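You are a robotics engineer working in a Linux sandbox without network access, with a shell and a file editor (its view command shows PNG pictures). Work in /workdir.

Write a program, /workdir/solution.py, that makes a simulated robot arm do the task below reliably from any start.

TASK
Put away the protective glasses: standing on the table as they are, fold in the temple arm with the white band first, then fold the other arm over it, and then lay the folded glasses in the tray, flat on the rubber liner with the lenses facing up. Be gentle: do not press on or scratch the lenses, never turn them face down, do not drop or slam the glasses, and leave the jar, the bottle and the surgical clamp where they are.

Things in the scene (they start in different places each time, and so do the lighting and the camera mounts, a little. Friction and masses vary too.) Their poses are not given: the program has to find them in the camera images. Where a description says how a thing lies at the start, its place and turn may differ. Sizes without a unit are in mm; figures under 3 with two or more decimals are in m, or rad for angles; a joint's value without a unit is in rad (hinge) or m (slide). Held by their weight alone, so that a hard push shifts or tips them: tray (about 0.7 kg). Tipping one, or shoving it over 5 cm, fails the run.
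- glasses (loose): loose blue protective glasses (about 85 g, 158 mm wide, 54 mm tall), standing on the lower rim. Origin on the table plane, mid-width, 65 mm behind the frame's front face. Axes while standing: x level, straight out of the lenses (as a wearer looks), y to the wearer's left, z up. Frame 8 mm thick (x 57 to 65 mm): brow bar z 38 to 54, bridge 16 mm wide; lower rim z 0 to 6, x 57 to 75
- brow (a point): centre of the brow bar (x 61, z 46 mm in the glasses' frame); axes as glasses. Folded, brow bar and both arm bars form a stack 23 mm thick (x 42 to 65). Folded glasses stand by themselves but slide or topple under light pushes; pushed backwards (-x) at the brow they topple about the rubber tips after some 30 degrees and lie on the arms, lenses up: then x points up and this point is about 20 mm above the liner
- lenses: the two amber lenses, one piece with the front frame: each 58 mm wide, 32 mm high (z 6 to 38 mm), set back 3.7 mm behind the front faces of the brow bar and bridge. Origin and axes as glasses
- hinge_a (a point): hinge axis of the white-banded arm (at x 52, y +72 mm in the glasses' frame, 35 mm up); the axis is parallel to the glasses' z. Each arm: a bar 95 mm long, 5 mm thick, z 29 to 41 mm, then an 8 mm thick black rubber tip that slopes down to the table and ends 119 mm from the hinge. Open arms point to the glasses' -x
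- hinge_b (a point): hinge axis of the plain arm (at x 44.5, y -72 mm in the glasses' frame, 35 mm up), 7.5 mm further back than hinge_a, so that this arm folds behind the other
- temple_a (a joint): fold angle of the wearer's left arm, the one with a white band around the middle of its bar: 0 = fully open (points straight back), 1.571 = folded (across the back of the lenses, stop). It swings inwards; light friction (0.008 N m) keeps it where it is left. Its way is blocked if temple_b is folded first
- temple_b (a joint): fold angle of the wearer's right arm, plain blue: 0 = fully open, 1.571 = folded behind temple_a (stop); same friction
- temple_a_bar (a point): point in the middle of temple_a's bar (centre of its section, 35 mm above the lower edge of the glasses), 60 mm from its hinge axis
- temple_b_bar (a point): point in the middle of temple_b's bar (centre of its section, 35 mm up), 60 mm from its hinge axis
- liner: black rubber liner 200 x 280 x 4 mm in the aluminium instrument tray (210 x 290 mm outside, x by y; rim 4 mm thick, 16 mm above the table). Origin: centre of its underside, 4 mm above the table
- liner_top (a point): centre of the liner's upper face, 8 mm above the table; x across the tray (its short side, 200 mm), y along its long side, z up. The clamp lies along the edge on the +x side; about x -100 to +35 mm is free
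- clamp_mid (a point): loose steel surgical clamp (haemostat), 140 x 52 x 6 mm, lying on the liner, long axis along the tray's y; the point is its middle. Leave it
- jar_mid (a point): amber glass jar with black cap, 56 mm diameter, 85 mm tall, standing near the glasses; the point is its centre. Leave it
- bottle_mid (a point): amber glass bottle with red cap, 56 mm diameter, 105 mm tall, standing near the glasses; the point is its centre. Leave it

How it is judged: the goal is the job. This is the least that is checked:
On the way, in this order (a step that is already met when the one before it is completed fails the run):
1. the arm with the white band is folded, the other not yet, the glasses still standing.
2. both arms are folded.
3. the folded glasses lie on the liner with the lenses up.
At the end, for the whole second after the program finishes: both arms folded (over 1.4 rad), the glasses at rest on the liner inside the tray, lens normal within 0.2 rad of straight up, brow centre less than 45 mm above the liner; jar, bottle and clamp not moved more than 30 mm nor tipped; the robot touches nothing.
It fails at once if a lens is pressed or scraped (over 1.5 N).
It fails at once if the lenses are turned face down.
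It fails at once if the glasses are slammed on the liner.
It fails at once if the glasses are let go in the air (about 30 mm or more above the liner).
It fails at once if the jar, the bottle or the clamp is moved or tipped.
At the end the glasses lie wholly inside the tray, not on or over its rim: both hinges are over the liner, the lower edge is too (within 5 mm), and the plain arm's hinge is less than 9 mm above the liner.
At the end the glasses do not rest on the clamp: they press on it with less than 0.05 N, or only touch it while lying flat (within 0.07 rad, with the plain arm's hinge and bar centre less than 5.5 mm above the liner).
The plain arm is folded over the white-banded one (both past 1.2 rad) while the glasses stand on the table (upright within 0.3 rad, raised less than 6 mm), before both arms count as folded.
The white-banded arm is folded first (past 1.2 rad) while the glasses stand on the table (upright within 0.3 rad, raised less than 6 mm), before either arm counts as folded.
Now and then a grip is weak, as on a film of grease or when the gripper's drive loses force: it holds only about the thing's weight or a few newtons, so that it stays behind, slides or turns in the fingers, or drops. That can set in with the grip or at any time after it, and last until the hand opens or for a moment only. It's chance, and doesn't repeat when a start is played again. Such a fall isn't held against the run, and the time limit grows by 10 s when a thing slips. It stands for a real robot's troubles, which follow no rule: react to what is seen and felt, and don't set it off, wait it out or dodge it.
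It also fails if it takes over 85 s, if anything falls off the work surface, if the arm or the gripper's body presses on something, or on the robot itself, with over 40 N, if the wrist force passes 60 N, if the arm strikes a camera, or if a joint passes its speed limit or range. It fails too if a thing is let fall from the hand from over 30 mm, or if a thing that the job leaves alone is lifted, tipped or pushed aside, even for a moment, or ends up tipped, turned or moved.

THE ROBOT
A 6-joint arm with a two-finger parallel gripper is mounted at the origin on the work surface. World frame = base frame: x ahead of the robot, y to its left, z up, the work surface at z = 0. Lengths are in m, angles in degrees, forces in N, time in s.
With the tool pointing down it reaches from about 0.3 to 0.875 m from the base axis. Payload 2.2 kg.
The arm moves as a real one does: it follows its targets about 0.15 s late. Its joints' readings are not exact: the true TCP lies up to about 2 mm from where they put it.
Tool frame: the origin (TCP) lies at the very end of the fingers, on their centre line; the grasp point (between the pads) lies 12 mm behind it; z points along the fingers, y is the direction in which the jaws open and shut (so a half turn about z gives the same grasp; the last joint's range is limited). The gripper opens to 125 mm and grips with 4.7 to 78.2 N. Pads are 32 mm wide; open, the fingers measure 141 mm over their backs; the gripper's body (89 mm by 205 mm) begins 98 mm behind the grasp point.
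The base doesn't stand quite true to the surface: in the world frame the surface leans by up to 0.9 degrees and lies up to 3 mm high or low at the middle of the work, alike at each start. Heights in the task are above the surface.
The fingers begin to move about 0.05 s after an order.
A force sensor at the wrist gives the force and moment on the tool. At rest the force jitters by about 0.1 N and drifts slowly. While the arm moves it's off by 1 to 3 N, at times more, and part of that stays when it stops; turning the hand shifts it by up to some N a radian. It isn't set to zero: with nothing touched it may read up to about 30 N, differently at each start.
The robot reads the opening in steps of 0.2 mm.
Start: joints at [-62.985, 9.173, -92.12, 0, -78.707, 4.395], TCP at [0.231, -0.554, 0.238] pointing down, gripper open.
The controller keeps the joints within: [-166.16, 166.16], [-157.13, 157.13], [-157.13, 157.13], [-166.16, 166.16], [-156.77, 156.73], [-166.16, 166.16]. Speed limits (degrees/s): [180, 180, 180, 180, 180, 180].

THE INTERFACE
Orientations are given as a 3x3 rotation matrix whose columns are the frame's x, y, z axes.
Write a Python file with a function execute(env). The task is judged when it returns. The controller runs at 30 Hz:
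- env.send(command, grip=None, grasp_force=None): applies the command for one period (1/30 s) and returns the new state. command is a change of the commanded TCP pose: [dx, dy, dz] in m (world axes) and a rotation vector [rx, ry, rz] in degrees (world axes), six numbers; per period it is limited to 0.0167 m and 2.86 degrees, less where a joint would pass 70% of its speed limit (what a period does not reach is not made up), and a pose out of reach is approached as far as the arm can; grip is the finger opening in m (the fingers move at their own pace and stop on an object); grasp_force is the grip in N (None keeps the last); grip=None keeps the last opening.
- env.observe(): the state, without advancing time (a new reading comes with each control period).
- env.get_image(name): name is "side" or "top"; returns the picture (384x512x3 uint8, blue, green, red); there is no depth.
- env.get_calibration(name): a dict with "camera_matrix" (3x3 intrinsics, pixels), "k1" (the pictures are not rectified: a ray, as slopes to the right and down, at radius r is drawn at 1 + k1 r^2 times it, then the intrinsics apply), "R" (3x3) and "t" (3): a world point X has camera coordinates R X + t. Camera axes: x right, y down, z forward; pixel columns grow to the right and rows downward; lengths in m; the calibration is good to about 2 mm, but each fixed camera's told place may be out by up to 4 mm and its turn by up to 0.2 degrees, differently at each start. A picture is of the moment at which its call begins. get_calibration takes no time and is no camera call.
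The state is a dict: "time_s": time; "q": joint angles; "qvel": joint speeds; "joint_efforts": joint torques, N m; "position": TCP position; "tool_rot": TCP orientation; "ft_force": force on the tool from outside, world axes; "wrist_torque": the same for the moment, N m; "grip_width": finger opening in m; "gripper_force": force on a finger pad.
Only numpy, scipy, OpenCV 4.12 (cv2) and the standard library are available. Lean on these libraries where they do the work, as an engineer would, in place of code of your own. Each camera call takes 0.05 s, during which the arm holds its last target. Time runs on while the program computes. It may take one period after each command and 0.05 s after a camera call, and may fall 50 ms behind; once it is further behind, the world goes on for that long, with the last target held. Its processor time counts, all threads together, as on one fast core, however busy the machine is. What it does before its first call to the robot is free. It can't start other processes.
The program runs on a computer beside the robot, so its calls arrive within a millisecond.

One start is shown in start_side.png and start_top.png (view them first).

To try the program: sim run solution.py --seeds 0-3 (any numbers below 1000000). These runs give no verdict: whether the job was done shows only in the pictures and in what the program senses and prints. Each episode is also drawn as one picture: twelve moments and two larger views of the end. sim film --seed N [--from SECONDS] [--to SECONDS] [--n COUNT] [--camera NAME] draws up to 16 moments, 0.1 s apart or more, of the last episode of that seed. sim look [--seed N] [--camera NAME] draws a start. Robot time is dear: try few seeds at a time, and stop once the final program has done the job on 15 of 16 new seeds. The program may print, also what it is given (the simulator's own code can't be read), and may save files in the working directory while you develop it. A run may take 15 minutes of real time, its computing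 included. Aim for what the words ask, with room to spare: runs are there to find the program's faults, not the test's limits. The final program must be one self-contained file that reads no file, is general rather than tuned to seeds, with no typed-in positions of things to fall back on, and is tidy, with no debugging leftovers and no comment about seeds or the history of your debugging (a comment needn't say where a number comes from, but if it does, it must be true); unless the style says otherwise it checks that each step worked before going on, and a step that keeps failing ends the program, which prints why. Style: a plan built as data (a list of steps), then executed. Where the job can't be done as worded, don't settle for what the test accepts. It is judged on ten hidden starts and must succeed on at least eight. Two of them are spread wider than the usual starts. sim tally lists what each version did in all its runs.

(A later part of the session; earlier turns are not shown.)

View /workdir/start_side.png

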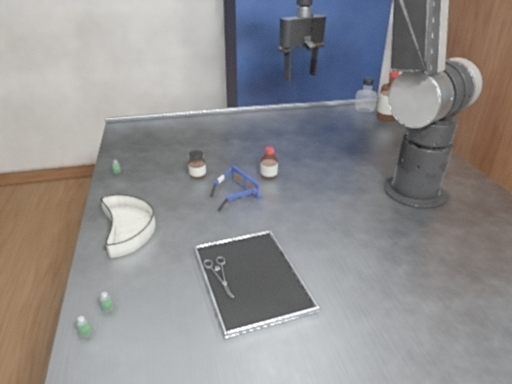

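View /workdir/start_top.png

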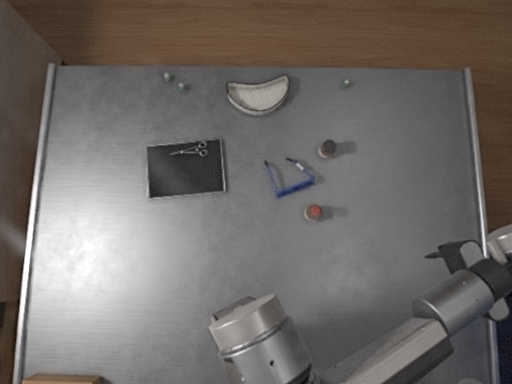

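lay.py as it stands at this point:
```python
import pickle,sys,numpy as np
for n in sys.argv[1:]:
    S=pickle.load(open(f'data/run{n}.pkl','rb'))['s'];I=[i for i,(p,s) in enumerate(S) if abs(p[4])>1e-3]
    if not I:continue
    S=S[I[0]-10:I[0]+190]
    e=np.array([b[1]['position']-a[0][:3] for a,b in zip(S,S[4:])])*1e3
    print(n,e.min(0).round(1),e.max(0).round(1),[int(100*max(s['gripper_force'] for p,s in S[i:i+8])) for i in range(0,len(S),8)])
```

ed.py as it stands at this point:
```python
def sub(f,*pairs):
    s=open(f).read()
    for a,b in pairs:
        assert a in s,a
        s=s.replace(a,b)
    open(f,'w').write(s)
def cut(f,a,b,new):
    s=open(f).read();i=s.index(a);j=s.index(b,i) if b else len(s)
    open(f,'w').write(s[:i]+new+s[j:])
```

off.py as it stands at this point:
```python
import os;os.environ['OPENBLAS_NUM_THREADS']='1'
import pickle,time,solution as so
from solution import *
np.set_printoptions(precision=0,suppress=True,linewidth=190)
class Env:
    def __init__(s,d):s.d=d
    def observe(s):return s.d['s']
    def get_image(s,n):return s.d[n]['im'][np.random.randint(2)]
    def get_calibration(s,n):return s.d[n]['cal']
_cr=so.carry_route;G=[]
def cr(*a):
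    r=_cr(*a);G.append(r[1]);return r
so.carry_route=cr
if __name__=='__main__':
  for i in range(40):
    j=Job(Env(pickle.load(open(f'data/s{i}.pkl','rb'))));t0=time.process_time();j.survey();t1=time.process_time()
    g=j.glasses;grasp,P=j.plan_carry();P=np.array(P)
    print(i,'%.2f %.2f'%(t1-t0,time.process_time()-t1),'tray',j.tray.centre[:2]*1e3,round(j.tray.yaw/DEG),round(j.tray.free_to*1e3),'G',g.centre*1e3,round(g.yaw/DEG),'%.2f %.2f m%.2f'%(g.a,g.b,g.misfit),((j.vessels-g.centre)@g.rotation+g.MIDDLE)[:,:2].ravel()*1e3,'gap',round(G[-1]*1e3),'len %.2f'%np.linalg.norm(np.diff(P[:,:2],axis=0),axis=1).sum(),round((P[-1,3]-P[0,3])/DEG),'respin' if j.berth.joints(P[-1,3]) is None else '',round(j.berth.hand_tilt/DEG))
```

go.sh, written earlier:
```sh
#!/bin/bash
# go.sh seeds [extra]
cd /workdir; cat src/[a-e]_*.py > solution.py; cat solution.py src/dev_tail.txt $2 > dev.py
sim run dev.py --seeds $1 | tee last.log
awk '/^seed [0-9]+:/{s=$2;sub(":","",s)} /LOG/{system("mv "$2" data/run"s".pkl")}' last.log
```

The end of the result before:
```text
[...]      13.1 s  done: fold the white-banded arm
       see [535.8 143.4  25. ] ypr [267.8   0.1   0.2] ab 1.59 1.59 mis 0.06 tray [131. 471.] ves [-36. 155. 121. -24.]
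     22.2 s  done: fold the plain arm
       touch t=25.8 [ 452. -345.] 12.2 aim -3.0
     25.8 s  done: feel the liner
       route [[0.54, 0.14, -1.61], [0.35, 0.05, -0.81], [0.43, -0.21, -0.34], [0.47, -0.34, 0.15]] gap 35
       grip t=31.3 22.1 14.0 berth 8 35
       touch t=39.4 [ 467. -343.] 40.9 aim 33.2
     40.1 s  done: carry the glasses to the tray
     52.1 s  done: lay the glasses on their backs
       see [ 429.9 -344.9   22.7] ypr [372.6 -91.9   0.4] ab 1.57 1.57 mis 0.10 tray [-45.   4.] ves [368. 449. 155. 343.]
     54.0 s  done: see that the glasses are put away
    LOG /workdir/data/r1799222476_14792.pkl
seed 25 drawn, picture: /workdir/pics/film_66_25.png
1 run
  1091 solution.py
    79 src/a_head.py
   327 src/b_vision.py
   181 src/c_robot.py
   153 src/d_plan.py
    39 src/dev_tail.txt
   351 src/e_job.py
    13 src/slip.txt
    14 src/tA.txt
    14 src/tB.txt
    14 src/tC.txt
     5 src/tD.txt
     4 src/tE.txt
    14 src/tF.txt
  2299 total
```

```bash
cd /workdir; cat > src/tG.txt <<'E'

_cb=choose_berth
def choose_berth(t,v):
    b=_cb(t,v);y=t.yaw;s=t.world((t.free_to-.1)/2,0)
    return Berth(s-turn('z',y)@[BERTH_MIDDLE,0,0],y,25*DEG)
E
./go.sh 16 src/tG.txt; python3 lay.py 16 25; python3 -m pyflakes solution.py 2>&1 | head -3; awk 'length>120{print FILENAME":"FNR": "length}' solution.py; sed -n '405,600p' solution.py
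```

```bash
cd /workdir; cat src/e_job.py
```

```text
seed 16: ran (50.04 s, 1.38 s of it while the program computed)
  peaks (forces smoothed over 0.04 s; joint_speed as a share of its limit): {'wrist_N': 4.41, 'joint_speed': 0.48}
  printed:
       see [ 581.7 -123.5   25.2] ypr [227.   -0.1   0.5] ab 0.18 0.19 mis 0.08 tray [-132. -363.] ves [-46. 158. 111. -14.]
      0.7 s  done: survey the table
       touch t=10.1 [ 598. -103.] 2.7 aim -11.0
       see [ 577.  -127.1   26.3] ypr [226.    0.1   0.3] ab 1.56 0.15 mis 0.08 tray [-138. -366.] ves [-55. 158. 106. -11.]
     12.2 s  done: fold the white-banded arm
       see [ 576.7 -131.9   26.6] ypr [223.4   0.   -0.1] ab 1.58 1.57 mis 0.07 tray [-139. -371.] ves [-65. 152. 103. -10.]
     21.5 s  done: fold the plain arm
       touch t=25.7 [624. 253.] 7.0 aim -3.0
     25.7 s  done: feel the liner
       route [[0.58, -0.13, -2.38], [0.58, -0.09, -2.13], [0.61, 0.06, -1.1], [0.64, 0.26, 0.18]] gap 53
       grip t=31.0 22.1 14.2 berth 10 25
       touch t=37.5 [639. 256.] 36.2 aim 28.0
     38.3 s  done: carry the glasses to the tray
     46.7 s  done: lay the glasses on their backs
       see [606.5 240.   17.7] ypr [374.  -89.7  -0.4] ab 1.57 1.57 mis 0.04 tray [-43. -10.] ves [  12. -454. -213. -395.]
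     48.7 s  done: see that the glasses are put away
    LOG /workdir/data/r1799222540_15942.pkl
seed 16 drawn, picture: /workdir/pics/film_67_16.png
1 run
16 [-0.9 -1.4 -1.6] [1.3 1.9 1.4] [0, 0, 11, 6, 6, 3, 27, 5, 6, 7, 10, 13, 12, 11, 11, 11, 12, 13, 13, 14, 10, 14, 1, 0, 0]
25 [-2.3 -1.5 -1.5] [1.6 1.8 1.9] [0, 0, 6, 6, 6, 4, 2, 9, 4, 6, 8, 10, 11, 9, 9, 10, 11, 13, 13, 11, 14, 9, 0, 0, 0]


# ---------------------------------------------------------------- the arm
# A hand pose is an array: the TCP; the heading and the tilt of the line along which
# the jaws move; the roll about that line; and the gap between the jaws.

Z, YAW, TILT, ROLL, OPENING = 2, 3, 4, 5, 6
RATE = 30
LAG, FEEDBACK = 4, 0.12     # periods by which the arm trails its targets; share of the error made up per period
GRIP_FORCE = 14.0
JOINT_RANGE = np.array([166, 157, 157, 166, 156, 166]) * DEG
JOINT_SPEED, TURN_SPEED, JAW_SPEED = 95 * DEG, 75 * DEG, 0.2
# Per joint: its axis, its sense, and the link that follows it.
CHAIN = [("z", 1, (0, 0.0159, 0.3396)), ("y", 1, (0, 0, 0.4041)), ("y", -1, (0, 0, 0.5444)),
         ("z", 1, (0, -0.0618, 0)), ("y", -1, (0, 0, 0.3934)), ("z", 1, (0, 0, 0))]
HAND_DOWN = np.array([[0.0, 1, 0], [1, 0, 0], [0, 0, -1]])


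def hand_pose(position, yaw, opening, tilt=0.0):
    return np.array([*position, yaw, tilt, 0.0, opening])


def altered(pose, **changes):
    """A copy of a hand pose with a new z, yaw, tilt, roll or opening."""
    pose = pose.copy()
    for name, value in changes.items():
        pose[{"z": Z, "yaw": YAW, "tilt": TILT, "roll": ROLL, "opening": OPENING}[name]] = value
    return pose


def hand_rotation(pose):
    return turn("z", pose[YAW]) @ turn("x", pose[ROLL]) @ turn("y", pose[TILT]) @ HAND_DOWN


def forward(q):
    """Joint origins (the last is the TCP), joint axes and tool rotation."""
    rotation, points, axes = np.eye(3), [np.zeros(3)], []
    for angle, (axis, sense, link) in zip(q, CHAIN):
        axes.append(sense * rotation[:, "xyz".index(axis)])
        rotation = rotation @ turn(axis, sense * angle)
        points.append(points[-1] + rotation @ link)
    return np.array(points), np.array(axes), rotation * (-1, -1, 1)


def inverse(pose, q=None):
    """Joint angles for a hand pose, near q (default: elbow up); None if out of reach."""
    if q is None:
        bearing = np.arctan2(pose[1], pose[0])
        q = np.array([bearing, 0.2, -1.6, 0, -1.35, bearing - pose[YAW] - np.pi / 2])
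    wanted = hand_rotation(pose)
    for _ in range(15):
        points, axes, rotation = forward(q)
        error = np.append(pose[:3] - points[-1], cv2.Rodrigues(wanted @ rotation.T)[0])
        if np.abs(error).max() < 3e-4:
            return q
        jacobian = np.hstack([np.cross(axes, points[-1] - points[:-1]), axes]).T
        step = np.linalg.solve(jacobian.T @ jacobian + 1e-6 * np.eye(6), jacobian.T @ error)
        q = q + step / max(1, np.abs(step).max() / 0.5)
    return None


def joint_path(poses, q=None):
    """Joint angles along a row of hand poses; None if one is out of reach or range."""
    path = []
    for pose in poses:
        q = inverse(pose, q)
        if q is None or (np.abs(q) > JOINT_RANGE - 2 * DEG).any():
            return None
        path.append(q)
    return np.array(path)


def wrist_allows(position, yaw):
    """Whether the last joint has room for this heading with the hand pointing down."""
    return abs(np.arctan2(position[..., 1], position[..., 0]) + 5 * DEG - yaw - np.pi / 2) < 155 * DEG


class Robot:
    """Smooth, guarded Cartesian moves."""

    def __init__(self, env):
        self.env = env
        self.state = env.observe()
        jaw = self.state["tool_rot"][:, 1]
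        expected = np.radians(self.state["q"][0] - self.state["q"][5]) - np.pi / 2
        yaw = expected + wrap(np.arctan2(jaw[1], jaw[0]) - expected)
        start = hand_pose(self.state["position"], yaw, self.state["grip_width"])
        self.sent = deque([start] * (LAG + 1), maxlen=LAG + 1)

    @property
    def pose(self):
        """The hand pose last asked for."""
        return self.sent[-1]

    @property
    def width(self):
        return self.state["grip_width"]

    def offset(self, pose):
        """Shift and rotation vector from the measured pose to a pose."""
        twist = Rotation.from_matrix(hand_rotation(pose) @ self.state["tool_rot"].T).as_rotvec()
        return np.append(pose[:3] - self.state["position"], twist)

    def step_to(self, pose):
        """One period's move, plus a share of the error against the pose that is now due."""
        twist = Rotation.from_matrix(hand_rotation(pose) @ hand_rotation(self.pose).T).as_rotvec()
        command = np.append(pose[:3] - self.pose[:3], twist) + FEEDBACK * self.offset(self.sent[0])
        command[3:] /= DEG
        self.sent.append(np.array(pose))
        self.state = self.env.send(command, grip=float(pose[OPENING]), grasp_force=GRIP_FORCE)

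    def wait(self, seconds, stop=None):
        for _ in range(round(seconds * RATE)):
            self.step_to(self.pose)
            if stop and stop():
                return True
        return False

    def settle(self):
        """Wait until the hand has arrived."""
        self.wait(0.1)
        self.wait(0.6, lambda: np.linalg.norm(self.offset(self.pose)[:3]) < 1 * MM)

    def move(self, waypoints, speed, turn_speed=TURN_SPEED, stop=None):
        """Pass through hand poses (speed: one value, or one per leg), with rounded
        corners. Returns True if the test stop() cut the move short."""
        knots, limits = [self.pose], []
        for goal, limit in zip(waypoints, np.broadcast_to(speed, len(waypoints))):
            change = np.abs(goal - knots[-1])
            count = int(max(change[:3].max() / 0.06, change[YAW] / 0.4, change[TILT] / 0.1)) + 1
            knots.extend(np.linspace(knots[-1], goal, count + 1)[1:])
            limits += [limit] * count
        joints = joint_path(knots, np.radians(self.state["q"]))
        if joints is None:
            raise StepFailed("the arm cannot reach along the planned path")
        change = np.diff(knots, axis=0)
        times = np.append(0, np.cumsum(np.max([
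            np.linalg.norm(change[:, :3], axis=1) / limits,
            np.linalg.norm(change[:, YAW:OPENING], axis=1) / turn_speed,
            np.abs(change[:, OPENING]) / JAW_SPEED,
            np.abs(np.diff(joints, axis=0)).max(axis=1) / JOINT_SPEED], axis=0) + 1e-6))
        window = np.hanning(13)[1:-1]
        half = len(window) // 2
        ticks = np.arange(1 - half, np.ceil(times[-1] * RATE) + half + 1) / RATE
        samples = np.column_stack([np.interp(ticks, times, column) for column in np.transpose(knots)])
        for pose in convolve1d(samples, window / window.sum(), axis=0, mode="nearest"):
            self.step_to(pose)
            if stop and stop():
                return True
        return False

    def changed(self, **changes):
        """The present pose with some of its entries changed."""
        return altered(self.pose, **changes)

    def contact_test(self, newtons):
        """A test for a sudden rise of the upward force; the sensor's slow drift passes."""
        recent = deque([self.state["ft_force"][2]], maxlen=10)

        def touched():
            recent.append(self.state["ft_force"][2])
            return recent[-1] - np.median(recent) > newtons
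        return touched

    def lower(self, z, speed=10 * MM, newtons=3.0, stop=lambda: False):
        """Go down to z. On contact or stop(), halt and return the height reached; else None."""
        touched = self.contact_test(newtons)

        def halt():
            return touched() or stop()

        if self.move([self.changed(z=z)], speed, stop=halt) or self.wait(0.15, halt):
            height = self.state["position"][2]
            self.step_to(self.changed(z=height + 0.5 * MM))
            return height
        return None

    def views(self):
        """The top and side views, each the mean of two pictures."""
        pictures = {name: np.mean([self.env.get_image(name) for _ in range(2)], axis=0) for name in ("top", "side")}
        return [View(self.env.get_calibration(name), picture) for name, picture in pictures.items()]


# ---------------------------------------------------------------- planning

TRAVEL_HEIGHT = BOTTLE_HEIGHT + 35 * MM
TRAVEL_SPEED, NEAR_SPEED = 0.4, 0.1
CARRY_SPEED, CARRY_TURN_SPEED = 0.15, 55 * DEG
WORK_AREA_DEPTH = 0.66      # detours stay this near; the table beyond is not surveyed
BROW_DEPTH = 9 * MM         # how far the fingers reach over the brow bar while tipping
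TIP_X, TIP_RADIUS = 48 * MM, 4 * MM     # the rubber tips, on which the glasses roll back
BERTH_MIDDLE = 29 * MM      # x of the middle of the floor taken by the glasses, standing and lying
PAST_BALANCE, LYING = 48 * DEG, 87 * DEG


def tipping_path(hand_tilt):
```

```text
# ---------------------------------------------------------------- the job

PUSH_HEIGHT = 21 * MM       # of the fingertips while they sweep an arm
PUSH_OFFSET = FINGER_THICKNESS + 2.5 * MM       # from the closed fingers' middle to the bar's
FOLDED = 1.42
SURFACE_DOUBT = 11 * MM     # how far a surface may be from its nominal height
LOW_LIFT, RIM_LIFT = 15 * MM, 31 * MM       # of the carried glasses over the table, and over the rim


@dataclass(frozen=True)
class Grasp:
    """A grasp from above across the middle of the folded glasses."""
    width: float            # between the pads
    opening: float          # for approaching
    height: float           # of the fingertips over the glasses' underside
    half_size: tuple        # of the footprint round the TCP


UPRIGHT_GRASP = Grasp(STACK_THICKNESS, 56 * MM, 29 * MM, (RIM_FRONT - STACK_X, HALF_WIDTH))
LYING_GRASP = Grasp(HEIGHT, 84 * MM, 12 * MM, (HEIGHT / 2 + FINGER_THICKNESS, HALF_WIDTH))


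class Job:
    """The robot, what is known of the scene, and the actions and checks of the plan."""

    def __init__(self, env):
        self.robot = Robot(env)
        self.cameras = self.tray = self.vessels = self.glasses = self.berth = None
        self.table_touch = None     # the point at which the table was felt
        self.liner = None           # felt height of the liner
        self.expected = None        # folds and postures to look for, once the glasses have been touched

    # Looking and feeling.

    def survey(self):
        top, side = self.robot.views()
        self.cameras = [top.position, side.position]
        self.tray = find_tray(top)
        self.vessels = find_vessels(top, side, blue_blob(top), self.tray)
        self.glasses = find_glasses(top, side, self.vessels, self.tray, [(0.15, 0.15), (0.55, 0.15), (0.4, 0.5)],
                                    ["standing"], np.arange(0, 360, 12) * DEG)
        self.berth = choose_berth(self.tray, self.vessels)

    def disturb(self, folds=((FOLD_STOP, FOLD_STOP),), postures=tuple(POSTURES)):
        """Note that the glasses are about to be touched, and how they may be found afterwards."""
        self.expected = (folds, postures)

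    def look(self):
        """Move the arm out of the cameras' way and find the glasses near their expected pose."""
        robot, target = self.robot, self.glasses.centre
        liner_is_next = self.liner is None and self.is_folded("a")
        park = parking_pose(robot, target, self.cameras, self.berth.origin if liner_is_next else target)
        robot.move([self.raised(), park], [0.25, TRAVEL_SPEED])
        robot.wait(0.1)
        self.glasses = find_glasses(*robot.views(), self.vessels, self.tray, *self.expected,
                                    self.glasses.yaw + np.arange(-48, 49, 12) * DEG)
        self.expected = None

    def raised(self):
        return self.robot.changed(z=max(TRAVEL_HEIGHT, self.robot.pose[Z]), tilt=0, roll=0)

    def hover(self, pose):
        """Go over the jar and the bottle to a pose that is clear of everything, and come to rest."""
        self.robot.move([self.raised(), altered(pose, z=TRAVEL_HEIGHT), pose], [0.25, TRAVEL_SPEED, 0.2])
        self.robot.settle()

    def feel(self, nominal):
        """Height of the surface under the closed fingers."""
        self.robot.move([self.robot.changed(z=nominal + SURFACE_DOUBT)], 0.05)
        height = self.robot.lower(nominal - SURFACE_DOUBT)
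        if height is None:
            raise StepFailed("no surface was felt under the fingers")
        return height

    def feel_liner(self):
        spot = self.berth.point(STACK_X - 15 * MM)
        yaw = nearest_heading(self.robot, spot, self.robot.pose[YAW])
        self.hover(hand_pose(at_height(spot, LINER_TOP + SURFACE_DOUBT), yaw, 0))
        self.liner = self.feel(LINER_TOP)

    def table(self, point):
        """Height of the table at a point, from the places felt so far."""
        if self.table_touch is None:
            return 0.0
        if self.liner is None:
            return self.table_touch[2]
        span = at_height(self.berth.point(STACK_X), self.liner - LINER_TOP) - self.table_touch
        share = (point[:2] - self.table_touch[:2]) @ span[:2] / (span[:2] @ span[:2])
        return self.table_touch[2] + share * span[2]

    def floor(self, point):
        """Height of the table or the liner at a point."""
        return self.table(point) + LINER_TOP * (self.tray.distance(point) < 0)

    def vessel_gap(self, pose):
        """Least gap between the fingers in a pose and the jar or the bottle."""
        half = (pose[OPENING] / 2 + FINGER_THICKNESS, FINGER_HALF_WIDTH)
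        return rectangle_distance(self.vessels, pose, pose[YAW], half).min() - VESSEL_RADIUS

    # Folding.

    def sweep_poses(self, arm, radius, angles, offset):
        """Closed fingers flat against an arm's bar (offset > 0: its outer face) at each fold angle."""
        glasses, sense = replace(self.glasses, pitch=0.0, roll=0.0), FOLD_SENSE[arm]
        points = [glasses.world(HINGE[arm] + arm_frame(arm, a) @ [-radius, sense * offset, 0]) for a in angles]
        turns = sense * (angles - angles[0])
        yaw = nearest_heading(self.robot, points[0], glasses.yaw + sense * angles[0] + np.pi / 2, turns[-1])
        return [hand_pose(at_height(p, self.table(p) + PUSH_HEIGHT), yaw + t, 0) for p, t in zip(points, turns)]

    def sweep(self, arm, goal):
        """Push an arm round its hinge to the goal angle, and back the fingers off it."""
        now = self.glasses.fold(arm)
        way = np.sign(goal - now)
        if 0 < goal - now < 0.35:       # a sweep has just fallen short, so aim a little further
            goal += 0.06
        for radius, lead in itertools.product(np.array([74, 62, 50]) * MM, np.array([14, 9]) * MM):
            angles = np.linspace(now - way * lead / radius, goal, 16)
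            poses = self.sweep_poses(arm, radius, angles, way * PUSH_OFFSET)
            if min(map(self.vessel_gap, poses)) > 10 * MM:
                break
        else:
            raise StepFailed("the jar or the bottle leaves no room for the fingers")
        self.hover(altered(poses[0], z=self.table(poses[0]) + HEIGHT + 10 * MM))
        outcomes = [replace(self.glasses, **{arm: angle}) for angle in np.linspace(goal, now, 3)]
        self.disturb([(g.a, g.b) for g in outcomes], ["standing"])
        if self.robot.lower(poses[0][Z], 0.06, newtons=5.0) is not None:
            raise StepFailed("the fingers met something on the way down")
        self.robot.move(poses, [0.06] * 14 + [0.025] * 2, turn_speed=50 * DEG)
        self.robot.wait(0.1)

        clear = poses[-1].copy()
        feel_table = self.table_touch is None and way > 0
        for back in np.array([14, 30, 45, 60]) * MM:
            clear[:3] = self.sweep_poses(arm, radius, angles, way * (PUSH_OFFSET + back))[-1][:3]
            # With the fingertips on the table, the gripper's body is barely above the bottle's cap.
            if not feel_table or rectangle_distance(self.vessels[1], clear, clear[YAW], BODY_HALF) > 22 * MM:
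                break
        self.robot.move([clear], 0.06)
        if feel_table:
            self.table_touch = at_height(clear, self.feel(0.0))

    def is_folded(self, arm):
        return self.glasses.fold(arm) > FOLDED

    def first_arm_to_fold(self):
        return self.glasses.standing and not self.is_folded("a") and self.glasses.b < 1.2

    def second_arm_to_fold(self):
        return self.glasses.standing and not self.is_folded("b")

    def first_arm_blocked(self):
        """Whether the plain arm reaches into the circle swept by the banded arm's tip."""
        return self.first_arm_to_fold() and self.glasses.b > 0.5

    def check_folded(self, arm):
        self.look()
        if not self.is_folded(arm):
            raise StepFailed(f"the arm is only at {self.glasses.fold(arm):.2f} rad")

    def check_way_clear(self):
        self.look()
        if self.first_arm_blocked():
            raise StepFailed("the plain arm is still in the way")

    # Carrying and laying down.

    def rock_flat(self):
        """Nudge overturned glasses by their raised lower rim, so that they rock back onto their arms."""
        glasses = self.glasses
        edge = at_height(glasses.world([RIM_FRONT, 0, 6 * MM]), self.floor(glasses.centre) + 42 * MM)
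        yaw = nearest_heading(self.robot, edge, glasses.yaw)
        start, end = (hand_pose(edge + turn("z", glasses.yaw) @ [x - FINGER_THICKNESS, 0, 0], yaw, 0)
                      for x in (-12 * MM, 25 * MM))
        if min(map(self.vessel_gap, (start, end))) < 5 * MM:
            raise StepFailed("the jar or the bottle leaves no room for the fingers")
        self.hover(start)
        self.disturb()
        self.robot.move([end], 0.03)

    def check_flat(self):
        self.look()
        if self.glasses.overturned:
            raise StepFailed("the glasses are still overturned")

    def carry_to_tray(self):
        """Carry the folded glasses to the berth as they are, upright or lying, and set them down."""
        robot = self.robot
        grasp, poses = self.plan_carry()
        height = self.pick_up(grasp, poses[0])
        held = robot.width

        def slipped():
            return abs(robot.width - held) > 3.5 * MM

        lifted = robot.changed(z=max(poses[0][Z], robot.pose[Z] + LOW_LIFT))
        if not (robot.move([lifted, poses[0]], 0.06, 20 * DEG, slipped)
                or robot.move(poses[1:], CARRY_SPEED, CARRY_TURN_SPEED, slipped)
                or robot.wait(0.15, slipped)):
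            landing = self.liner + height
            if robot.lower(landing + 3.5 * MM, 16 * MM, stop=slipped) is None:
                robot.lower(landing - 8 * MM, 5 * MM, newtons=1.8, stop=slipped)
        lost = slipped()
        if lost:
            robot.wait(0.2)
            if robot.width > 4 * MM:    # they still hang between the fingertips: put them down
                robot.lower(min(robot.pose[Z], self.floor(robot.pose) + grasp.height + 14 * MM), newtons=2.0)
        self.release(held)
        self.glasses = replace(self.glasses, centre=at_height(robot.pose, HEIGHT / 2),
                               yaw=self.glasses.yaw + robot.pose[YAW] - poses[0][YAW])
        if lost:
            raise StepFailed("the glasses slipped in the fingers")

    def plan_carry(self):
        """The grasp that suits the glasses' posture, and the hand poses from there to the berth."""
        glasses, berth = self.glasses, self.berth
        if glasses.standing:
            grasp, goal, swing = UPRIGHT_GRASP, berth.point(STACK_X), berth.yaw - glasses.yaw
        elif glasses.lenses_up:
            grasp, goal, swing = LYING_GRASP, berth.point(BERTH_MIDDLE), wrap(berth.yaw - glasses.yaw, np.pi)
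        else:
            self.disturb()
            raise StepFailed("the glasses neither stand nor lie lenses up, so they cannot be grasped safely")
        # A heading in which the hand cannot tilt costs a half turn after letting go.
        end_costs = {h: 4.0 * (glasses.standing and berth.joints(h) is None)
                     for h in half_turns(berth.yaw) if wrist_allows(goal, h)}
        route, gap = carry_route(self.robot, glasses.centre, goal, swing, end_costs, grasp.half_size,
                                 self.vessels, self.tray)
        across = np.column_stack([-np.sin(route[:, 2]), np.cos(route[:, 2])])
        to_tray = np.min([self.tray.distance(route[:, :2] + y * across)
                          for y in np.linspace(-HALF_WIDTH, HALF_WIDTH, 9)], axis=0)
        lifts = np.interp(to_tray, (0.06, 0.1), (RIM_LIFT, LOW_LIFT))
        if gap < 12 * MM:       # no way round the jar and the bottle, so go over them
            lifts[:] = BOTTLE_HEIGHT + 20 * MM
        poses = [hand_pose(at_height(station, self.table(station) + grasp.height + lift), station[2], 0)
                 for station, lift in zip(route, lifts)]
        poses.append(altered(poses[-1], z=self.table(goal) + grasp.height + RIM_LIFT))
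        if joint_path(poses) is None:
            raise StepFailed("the arm cannot reach along the way to the tray")
        return grasp, poses

    def pick_up(self, grasp, pose):
        """Close the fingers on the glasses below a hand pose; returns the fingertips' height on them."""
        robot, glasses = self.robot, self.glasses
        underside, roll = self.floor(pose), 0.0
        if abs(glasses.roll) > 4 * DEG:     # one end rests on the tray's rim
            low_end = glasses.centre - np.sign(glasses.roll) * HALF_WIDTH * glasses.rotation[:, 1]
            underside = self.floor(low_end) + HALF_WIDTH * abs(np.sin(glasses.roll))
            roll = glasses.roll * np.sign(np.cos(pose[YAW] - glasses.yaw))
        above = altered(pose, z=underside + HEIGHT + 12 * MM, roll=roll, opening=grasp.opening)
        if self.vessel_gap(above) < 8 * MM:
            above[OPENING] = grasp.width + 18 * MM
        if self.vessel_gap(above) < 5 * MM:
            raise StepFailed("the jar or the bottle leaves no room for the fingers")
        fingers = above[:2] + np.outer((-0.5, 0.5), hand_rotation(above)[:2, 1]) * above[OPENING]
        depth = underside + grasp.height
        if np.abs(self.tray.distance(fingers)).min() < 25 * MM:
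            depth = max(depth, self.table(pose) + RIM_TOP + 3 * MM)
        self.hover(above)
        self.disturb()
        if robot.lower(depth, 0.05, newtons=5.0) is not None:
            raise StepFailed("the fingers met something on the way down")
        for opening in np.arange(robot.pose[OPENING], grasp.width - 6 * MM, -1.5 * MM):
            robot.step_to(robot.changed(opening=opening))
        robot.step_to(robot.changed(opening=0))
        robot.wait(0.3)
        if abs(robot.width - grasp.width) > 4 * MM:
            width = robot.width
            self.release(max(width, grasp.width))
            raise StepFailed(f"the fingers closed to {width / MM:.0f} mm, not on the folded glasses")
        return depth - underside

    def release(self, width):
        """Open the fingers, at first only a little, so that they guide the glasses as they settle."""
        robot = self.robot
        robot.step_to(robot.changed(opening=width + 3 * MM))
        robot.wait(0.3)
        robot.move([robot.changed(opening=width + 18 * MM)], 1)

    def lay_down(self):
        """Tip the glasses, which stand between the open fingers, onto their backs."""
        robot, berth = self.robot, self.berth
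        heading = min((h for h in half_turns(berth.yaw) if wrist_allows(robot.pose, h) and berth.joints(h) is not None),
                      key=lambda h: abs(h - robot.pose[YAW]))
        tip, lower, away = (berth.poses(rows, heading, self.liner) for rows in tipping_path(berth.hand_tilt))
        if abs(heading - robot.pose[YAW]) > np.pi / 2:
            robot.move([robot.changed(z=self.liner + HEIGHT + 15 * MM)], NEAR_SPEED)
            robot.move([robot.changed(yaw=heading)], NEAR_SPEED)
            robot.settle()
        robot.move([robot.changed(z=tip[0][Z]), altered(tip[0], opening=24 * MM)], 0.05)
        robot.settle()
        robot.move(tip, 0.02, 20 * DEG)
        robot.move(lower, 0.022, stop=robot.contact_test(5.0))
        robot.move(away, NEAR_SPEED)

    def what_is_amiss(self):
        """What keeps the glasses, as last seen, from counting as put away; None if nothing."""
        outline = self.tray.local(self.glasses.world(box((41, 75), (-79, 79), (0, 54))))
        if self.glasses.rotation[2, 0] < np.cos(0.18):
            return "the glasses do not lie flat with the lenses up"
        if (np.abs(outline[:, :2]) > LINER_HALF).any() or outline[:, 0].max() > self.tray.free_to:
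            return "the glasses are not wholly on the free part of the liner"
        return None

    def check_put_away(self):
        if self.what_is_amiss():
            raise StepFailed(self.what_is_amiss())


@dataclass(frozen=True)
class Step:
    name: str
    action: Callable[[Job], None]       # raises StepFailed if what it feels or sees is wrong
    check: Callable[[Job], None] = lambda job: None
    needed: Callable[[Job], bool] = lambda job: True
    tries: int = 3


PLAN = [
    Step("survey the table", Job.survey, needed=lambda job: job.berth is None),
    Step("find the glasses again", Job.look, needed=lambda job: job.expected is not None),
    Step("open the plain arm out of the way", lambda job: job.sweep("b", 0.25), Job.check_way_clear,
         needed=Job.first_arm_blocked),
    Step("fold the white-banded arm", lambda job: job.sweep("a", FOLD_STOP), lambda job: job.check_folded("a"),
         needed=Job.first_arm_to_fold),
    Step("fold the plain arm", lambda job: job.sweep("b", FOLD_STOP), lambda job: job.check_folded("b"),
         needed=Job.second_arm_to_fold),
    Step("feel the liner", Job.feel_liner, needed=lambda job: job.liner is None),
    Step("rock the fallen glasses flat", Job.rock_flat, Job.check_flat, needed=lambda job: job.glasses.overturned),
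    Step("carry the glasses to the tray", Job.carry_to_tray, needed=Job.what_is_amiss, tries=4),
    Step("lay the glasses on their backs", Job.lay_down, needed=lambda job: job.glasses.standing),
    Step("see that the glasses are put away", Job.look, Job.check_put_away),
]


def execute(env):
    """Run the plan. After a failure it is run again from the top, skipping what is not needed."""
    job, failures = Job(env), Counter()
    while True:
        try:
            for step in PLAN:
                if step.needed(job):
                    step.action(job)
                    step.check(job)
                    print(f"{env.observe()['time_s']:5.1f} s  done: {step.name}")
            return
        except StepFailed as reason:
            print(f"{env.observe()['time_s']:5.1f} s  failed to {step.name}: {reason}")
            failures[step.name] += 1
            if failures[step.name] >= step.tries:
                print(f"Giving up after {step.tries} tries to {step.name}.")
                return
```

```bash
cd /workdir; python3 - <<'E'
from ed import *
sub('src/e_job.py',
("# of the carried glasses over the table, and over the rim","# over the table: in the open, and at the tray"),
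('''        self.glasses = find_glasses(top, side, self.vessels, self.tray, [(0.15, 0.15), (0.55, 0.15), (0.4, 0.5)],
                                    ["standing"], np.arange(0, 360, 12) * DEG)
''','''        folds = list(itertools.product((0.2, 0.65), repeat=2))
        self.glasses = find_glasses(top, side, self.vessels, self.tray, folds, ["standing"],
                                    np.arange(0, 360, 12) * DEG)
'''),
('''        for radius, lead in itertools.product(np.array([74, 62, 50]) * MM, np.array([14, 9]) * MM):
''','''        for least_gap, radius, lead in itertools.product(*(np.array(mm) * MM for mm in SWEEP_CHOICES)):
'''),("poses)) > 10 * MM:","poses)) > least_gap:"),
("FOLDED = 1.42\n","""# In mm, best first: gap to the jar and the bottle, distance from the hinge, gap to the bar at the start.
SWEEP_CHOICES = ((10, 5), (74, 62, 50), (14, 9))
FOLDED = 1.42
"""),
('''    def check_put_away(self):
        if self.what''','''    def look_if_disturbed(self):
        if self.expected is not None:
            self.look()

    def check_put_away(self):
        if self.what'''),
('put away", Job.look, Job','put away", Job.look_if_disturbed, Job'),
('''            raise StepFailed(f"the arm is only at {self.glasses.fold(arm):.2f} rad")
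''','''            raise StepFailed(f"the arm is only at {self.glasses.fold(arm):.2f} rad")
        print(f"         the arms are at {self.glasses.a:.2f} and {self.glasses.b:.2f} rad")
'''),
('''            raise StepFailed(self.what_is_amiss())
''','''            raise StepFailed(self.what_is_amiss())
        print(f"         the lenses face {np.arccos(self.glasses.rotation[2, 0]):.2f} rad from straight up")
'''))
E
cat src/[a-e]_*.py > solution.py; python3 off.py | awk '{print $1,$2,$0}' | cut -c1-110 | awk 'NR%3==0'; sim run solution.py --seeds 100-107 | tee f1.log | grep -v "done:"
```

```text
2 0.74 2 0.74 0.07 tray [ 449. -308.] -13 35 G [537. 294.  22.] 185 0.30 0.32 m0.04 [180.  -4.   5. 158.] gap 
5 0.62 5 0.62 0.06 tray [442. 305.] -13 35 G [537. -72.  27.] 122 0.14 0.31 m0.06 [ 31. 170. 171.  17.] gap 41
8 0.74 8 0.74 0.07 tray [ 548. -235.] -4 35 G [548. 288.  27.] 67 0.09 0.12 m0.06 [-42. 163. 167.  12.] gap 64
11 0.80 11 0.80 0.04 tray [ 416. -231.] -10 35 G [530. 371.  20.] 98 0.11 0.20 m0.07 [172.  37. -27. 159.] gap
14 0.66 14 0.66 0.06 tray [521. 291.] 6 35 G [466. -68.  28.] 131 0.52 0.20 m0.04 [ 10. 162. 175.  46.] gap 35
17 0.68 17 0.68 0.04 tray [ 597. -291.] 3 35 G [550. 154.  28.] 291 0.30 0.18 m0.09 [ 27. 161. 173. -49.] gap 
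20 0.61 20 0.61 0.07 tray [461. 259.] 14 35 G [ 440. -340.   26.] 307 0.34 0.22 m0.08 [-50. 155. 157. -16.] ga
23 0.71 23 0.71 0.06 tray [ 606. -242.] -8 35 G [523. 133.  25.] 319 0.40 0.20 m0.07 [172.   5. -12. 157.] gap
26 0.74 26 0.74 0.06 tray [ 449. -215.] -10 35 G [503. 238.  24.] 342 0.57 0.25 m0.07 [167. -21. -11. 153.] ga
29 0.73 29 0.73 0.06 tray [ 455. -308.] -3 35 G [524. 279.  20.] 243 0.22 0.15 m0.05 [173. -47.  18. 158.] gap
32 0.60 32 0.60 0.06 tray [470. 215.] 5 35 G [ 472. -263.   28.] 205 0.56 -0.01 m0.03 [ 23. 157. 164. -46.] ga
35 0.62 35 0.62 0.07 tray [423. 283.] 12 35 G [ 627. -180.   27.] 312 0.09 0.13 m0.06 [-25. 156. 170.  10.] ga
38 0.70 38 0.70 0.04 tray [ 519. -210.] 0 35 G [561. 313.  27.] 319 0.40 0.21 m0.09 [  5. 160. 169. -32.] gap 
seed 100: ran (49.94 s, 1.38 s of it while the program computed)
  peaks (forces smoothed over 0.04 s; joint_speed as a share of its limit): {'wrist_N': 4.77, 'joint_speed': 0.49}
  printed:
             the arms are at 1.61 and 0.13 rad
             the arms are at 1.60 and 1.59 rad
             the lenses face 0.04 rad from straight up
seed 101: ran (48.38 s, 1.24 s of it while the program computed)
  peaks (forces smoothed over 0.04 s; joint_speed as a share of its limit): {'wrist_N': 4.96, 'joint_speed': 0.55}
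  printed:
             the arms are at 1.57 and 0.04 rad
             the arms are at 1.55 and 1.60 rad
             the lenses face 0.05 rad from straight up
seed 102: ran (53.52 s, 1.32 s of it while the program computed)
  peaks (forces smoothed over 0.04 s; joint_speed as a share of its limit): {'wrist_N': 5.48, 'joint_speed': 0.46}
  printed:
             the arms are at 1.59 and 0.23 rad
             the arms are at 1.61 and 1.58 rad
             the lenses face 0.03 rad from straight up
seed 103: ran (49.66 s, 1.39 s of it while the program computed)
  peaks (forces smoothed over 0.04 s; joint_speed as a share of its limit): {'wrist_N': 7.42, 'joint_speed': 0.55}
  printed:
             the arms are at 1.57 and 0.28 rad
             the arms are at 1.58 and 1.53 rad
             the lenses face 0.04 rad from straight up
seed 104: ran (50.13 s, 1.43 s of it while the program computed)
  peaks (forces smoothed over 0.04 s; joint_speed as a share of its limit): {'wrist_N': 7.78, 'joint_speed': 0.46}
  printed:
             the arms are at 1.58 and 0.22 rad
             the arms are at 1.58 and 1.53 rad
             the lenses face 0.04 rad from straight up
seed 105: ran (49.38 s, 1.34 s of it while the program computed)
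  peaks (forces smoothed over 0.04 s; joint_speed as a share of its limit): {'wrist_N': 5.89, 'joint_speed': 0.43}
  printed:
             the arms are at 1.62 and 0.27 rad
             the arms are at 1.61 and 1.54 rad
             the lenses face 0.02 rad from straight up
seed 106: ran (48.03 s, 1.36 s of it while the program computed)
  peaks (forces smoothed over 0.04 s; joint_speed as a share of its limit): {'wrist_N': 7.53, 'joint_speed': 0.55}
  printed:
             the arms are at 1.60 and 0.18 rad
             the arms are at 1.59 and 1.59 rad
             the lenses face 0.04 rad from straight up
seed 107: ran (58.58 s, 1.72 s of it while the program computed)
  peaks (forces smoothed over 0.04 s; joint_speed as a share of its limit): {'wrist_N': 7.77, 'joint_speed': 0.52}
  printed:
     12.5 s  failed to fold the white-banded arm: the arm is only at 0.66 rad
             the arms are at 1.64 and 0.17 rad
             the arms are at 1.60 and 1.60 rad
             the lenses face 0.07 rad from straight up
seed 100 drawn, picture: /workdir/pics/film_75_100.png
seed 101 drawn, picture: /workdir/pics/film_75_101.png
seed 102 drawn, picture: /workdir/pics/film_75_102.png
seed 103 drawn, picture: /workdir/pics/film_75_103.png
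seed 104 drawn, picture: /workdir/pics/film_75_104.png
seed 105 drawn, picture: /workdir/pics/film_75_105.png
seed 106 drawn, picture: /workdir/pics/film_75_106.png
seed 107 drawn, picture: /workdir/pics/film_75_107.png
8 run
```

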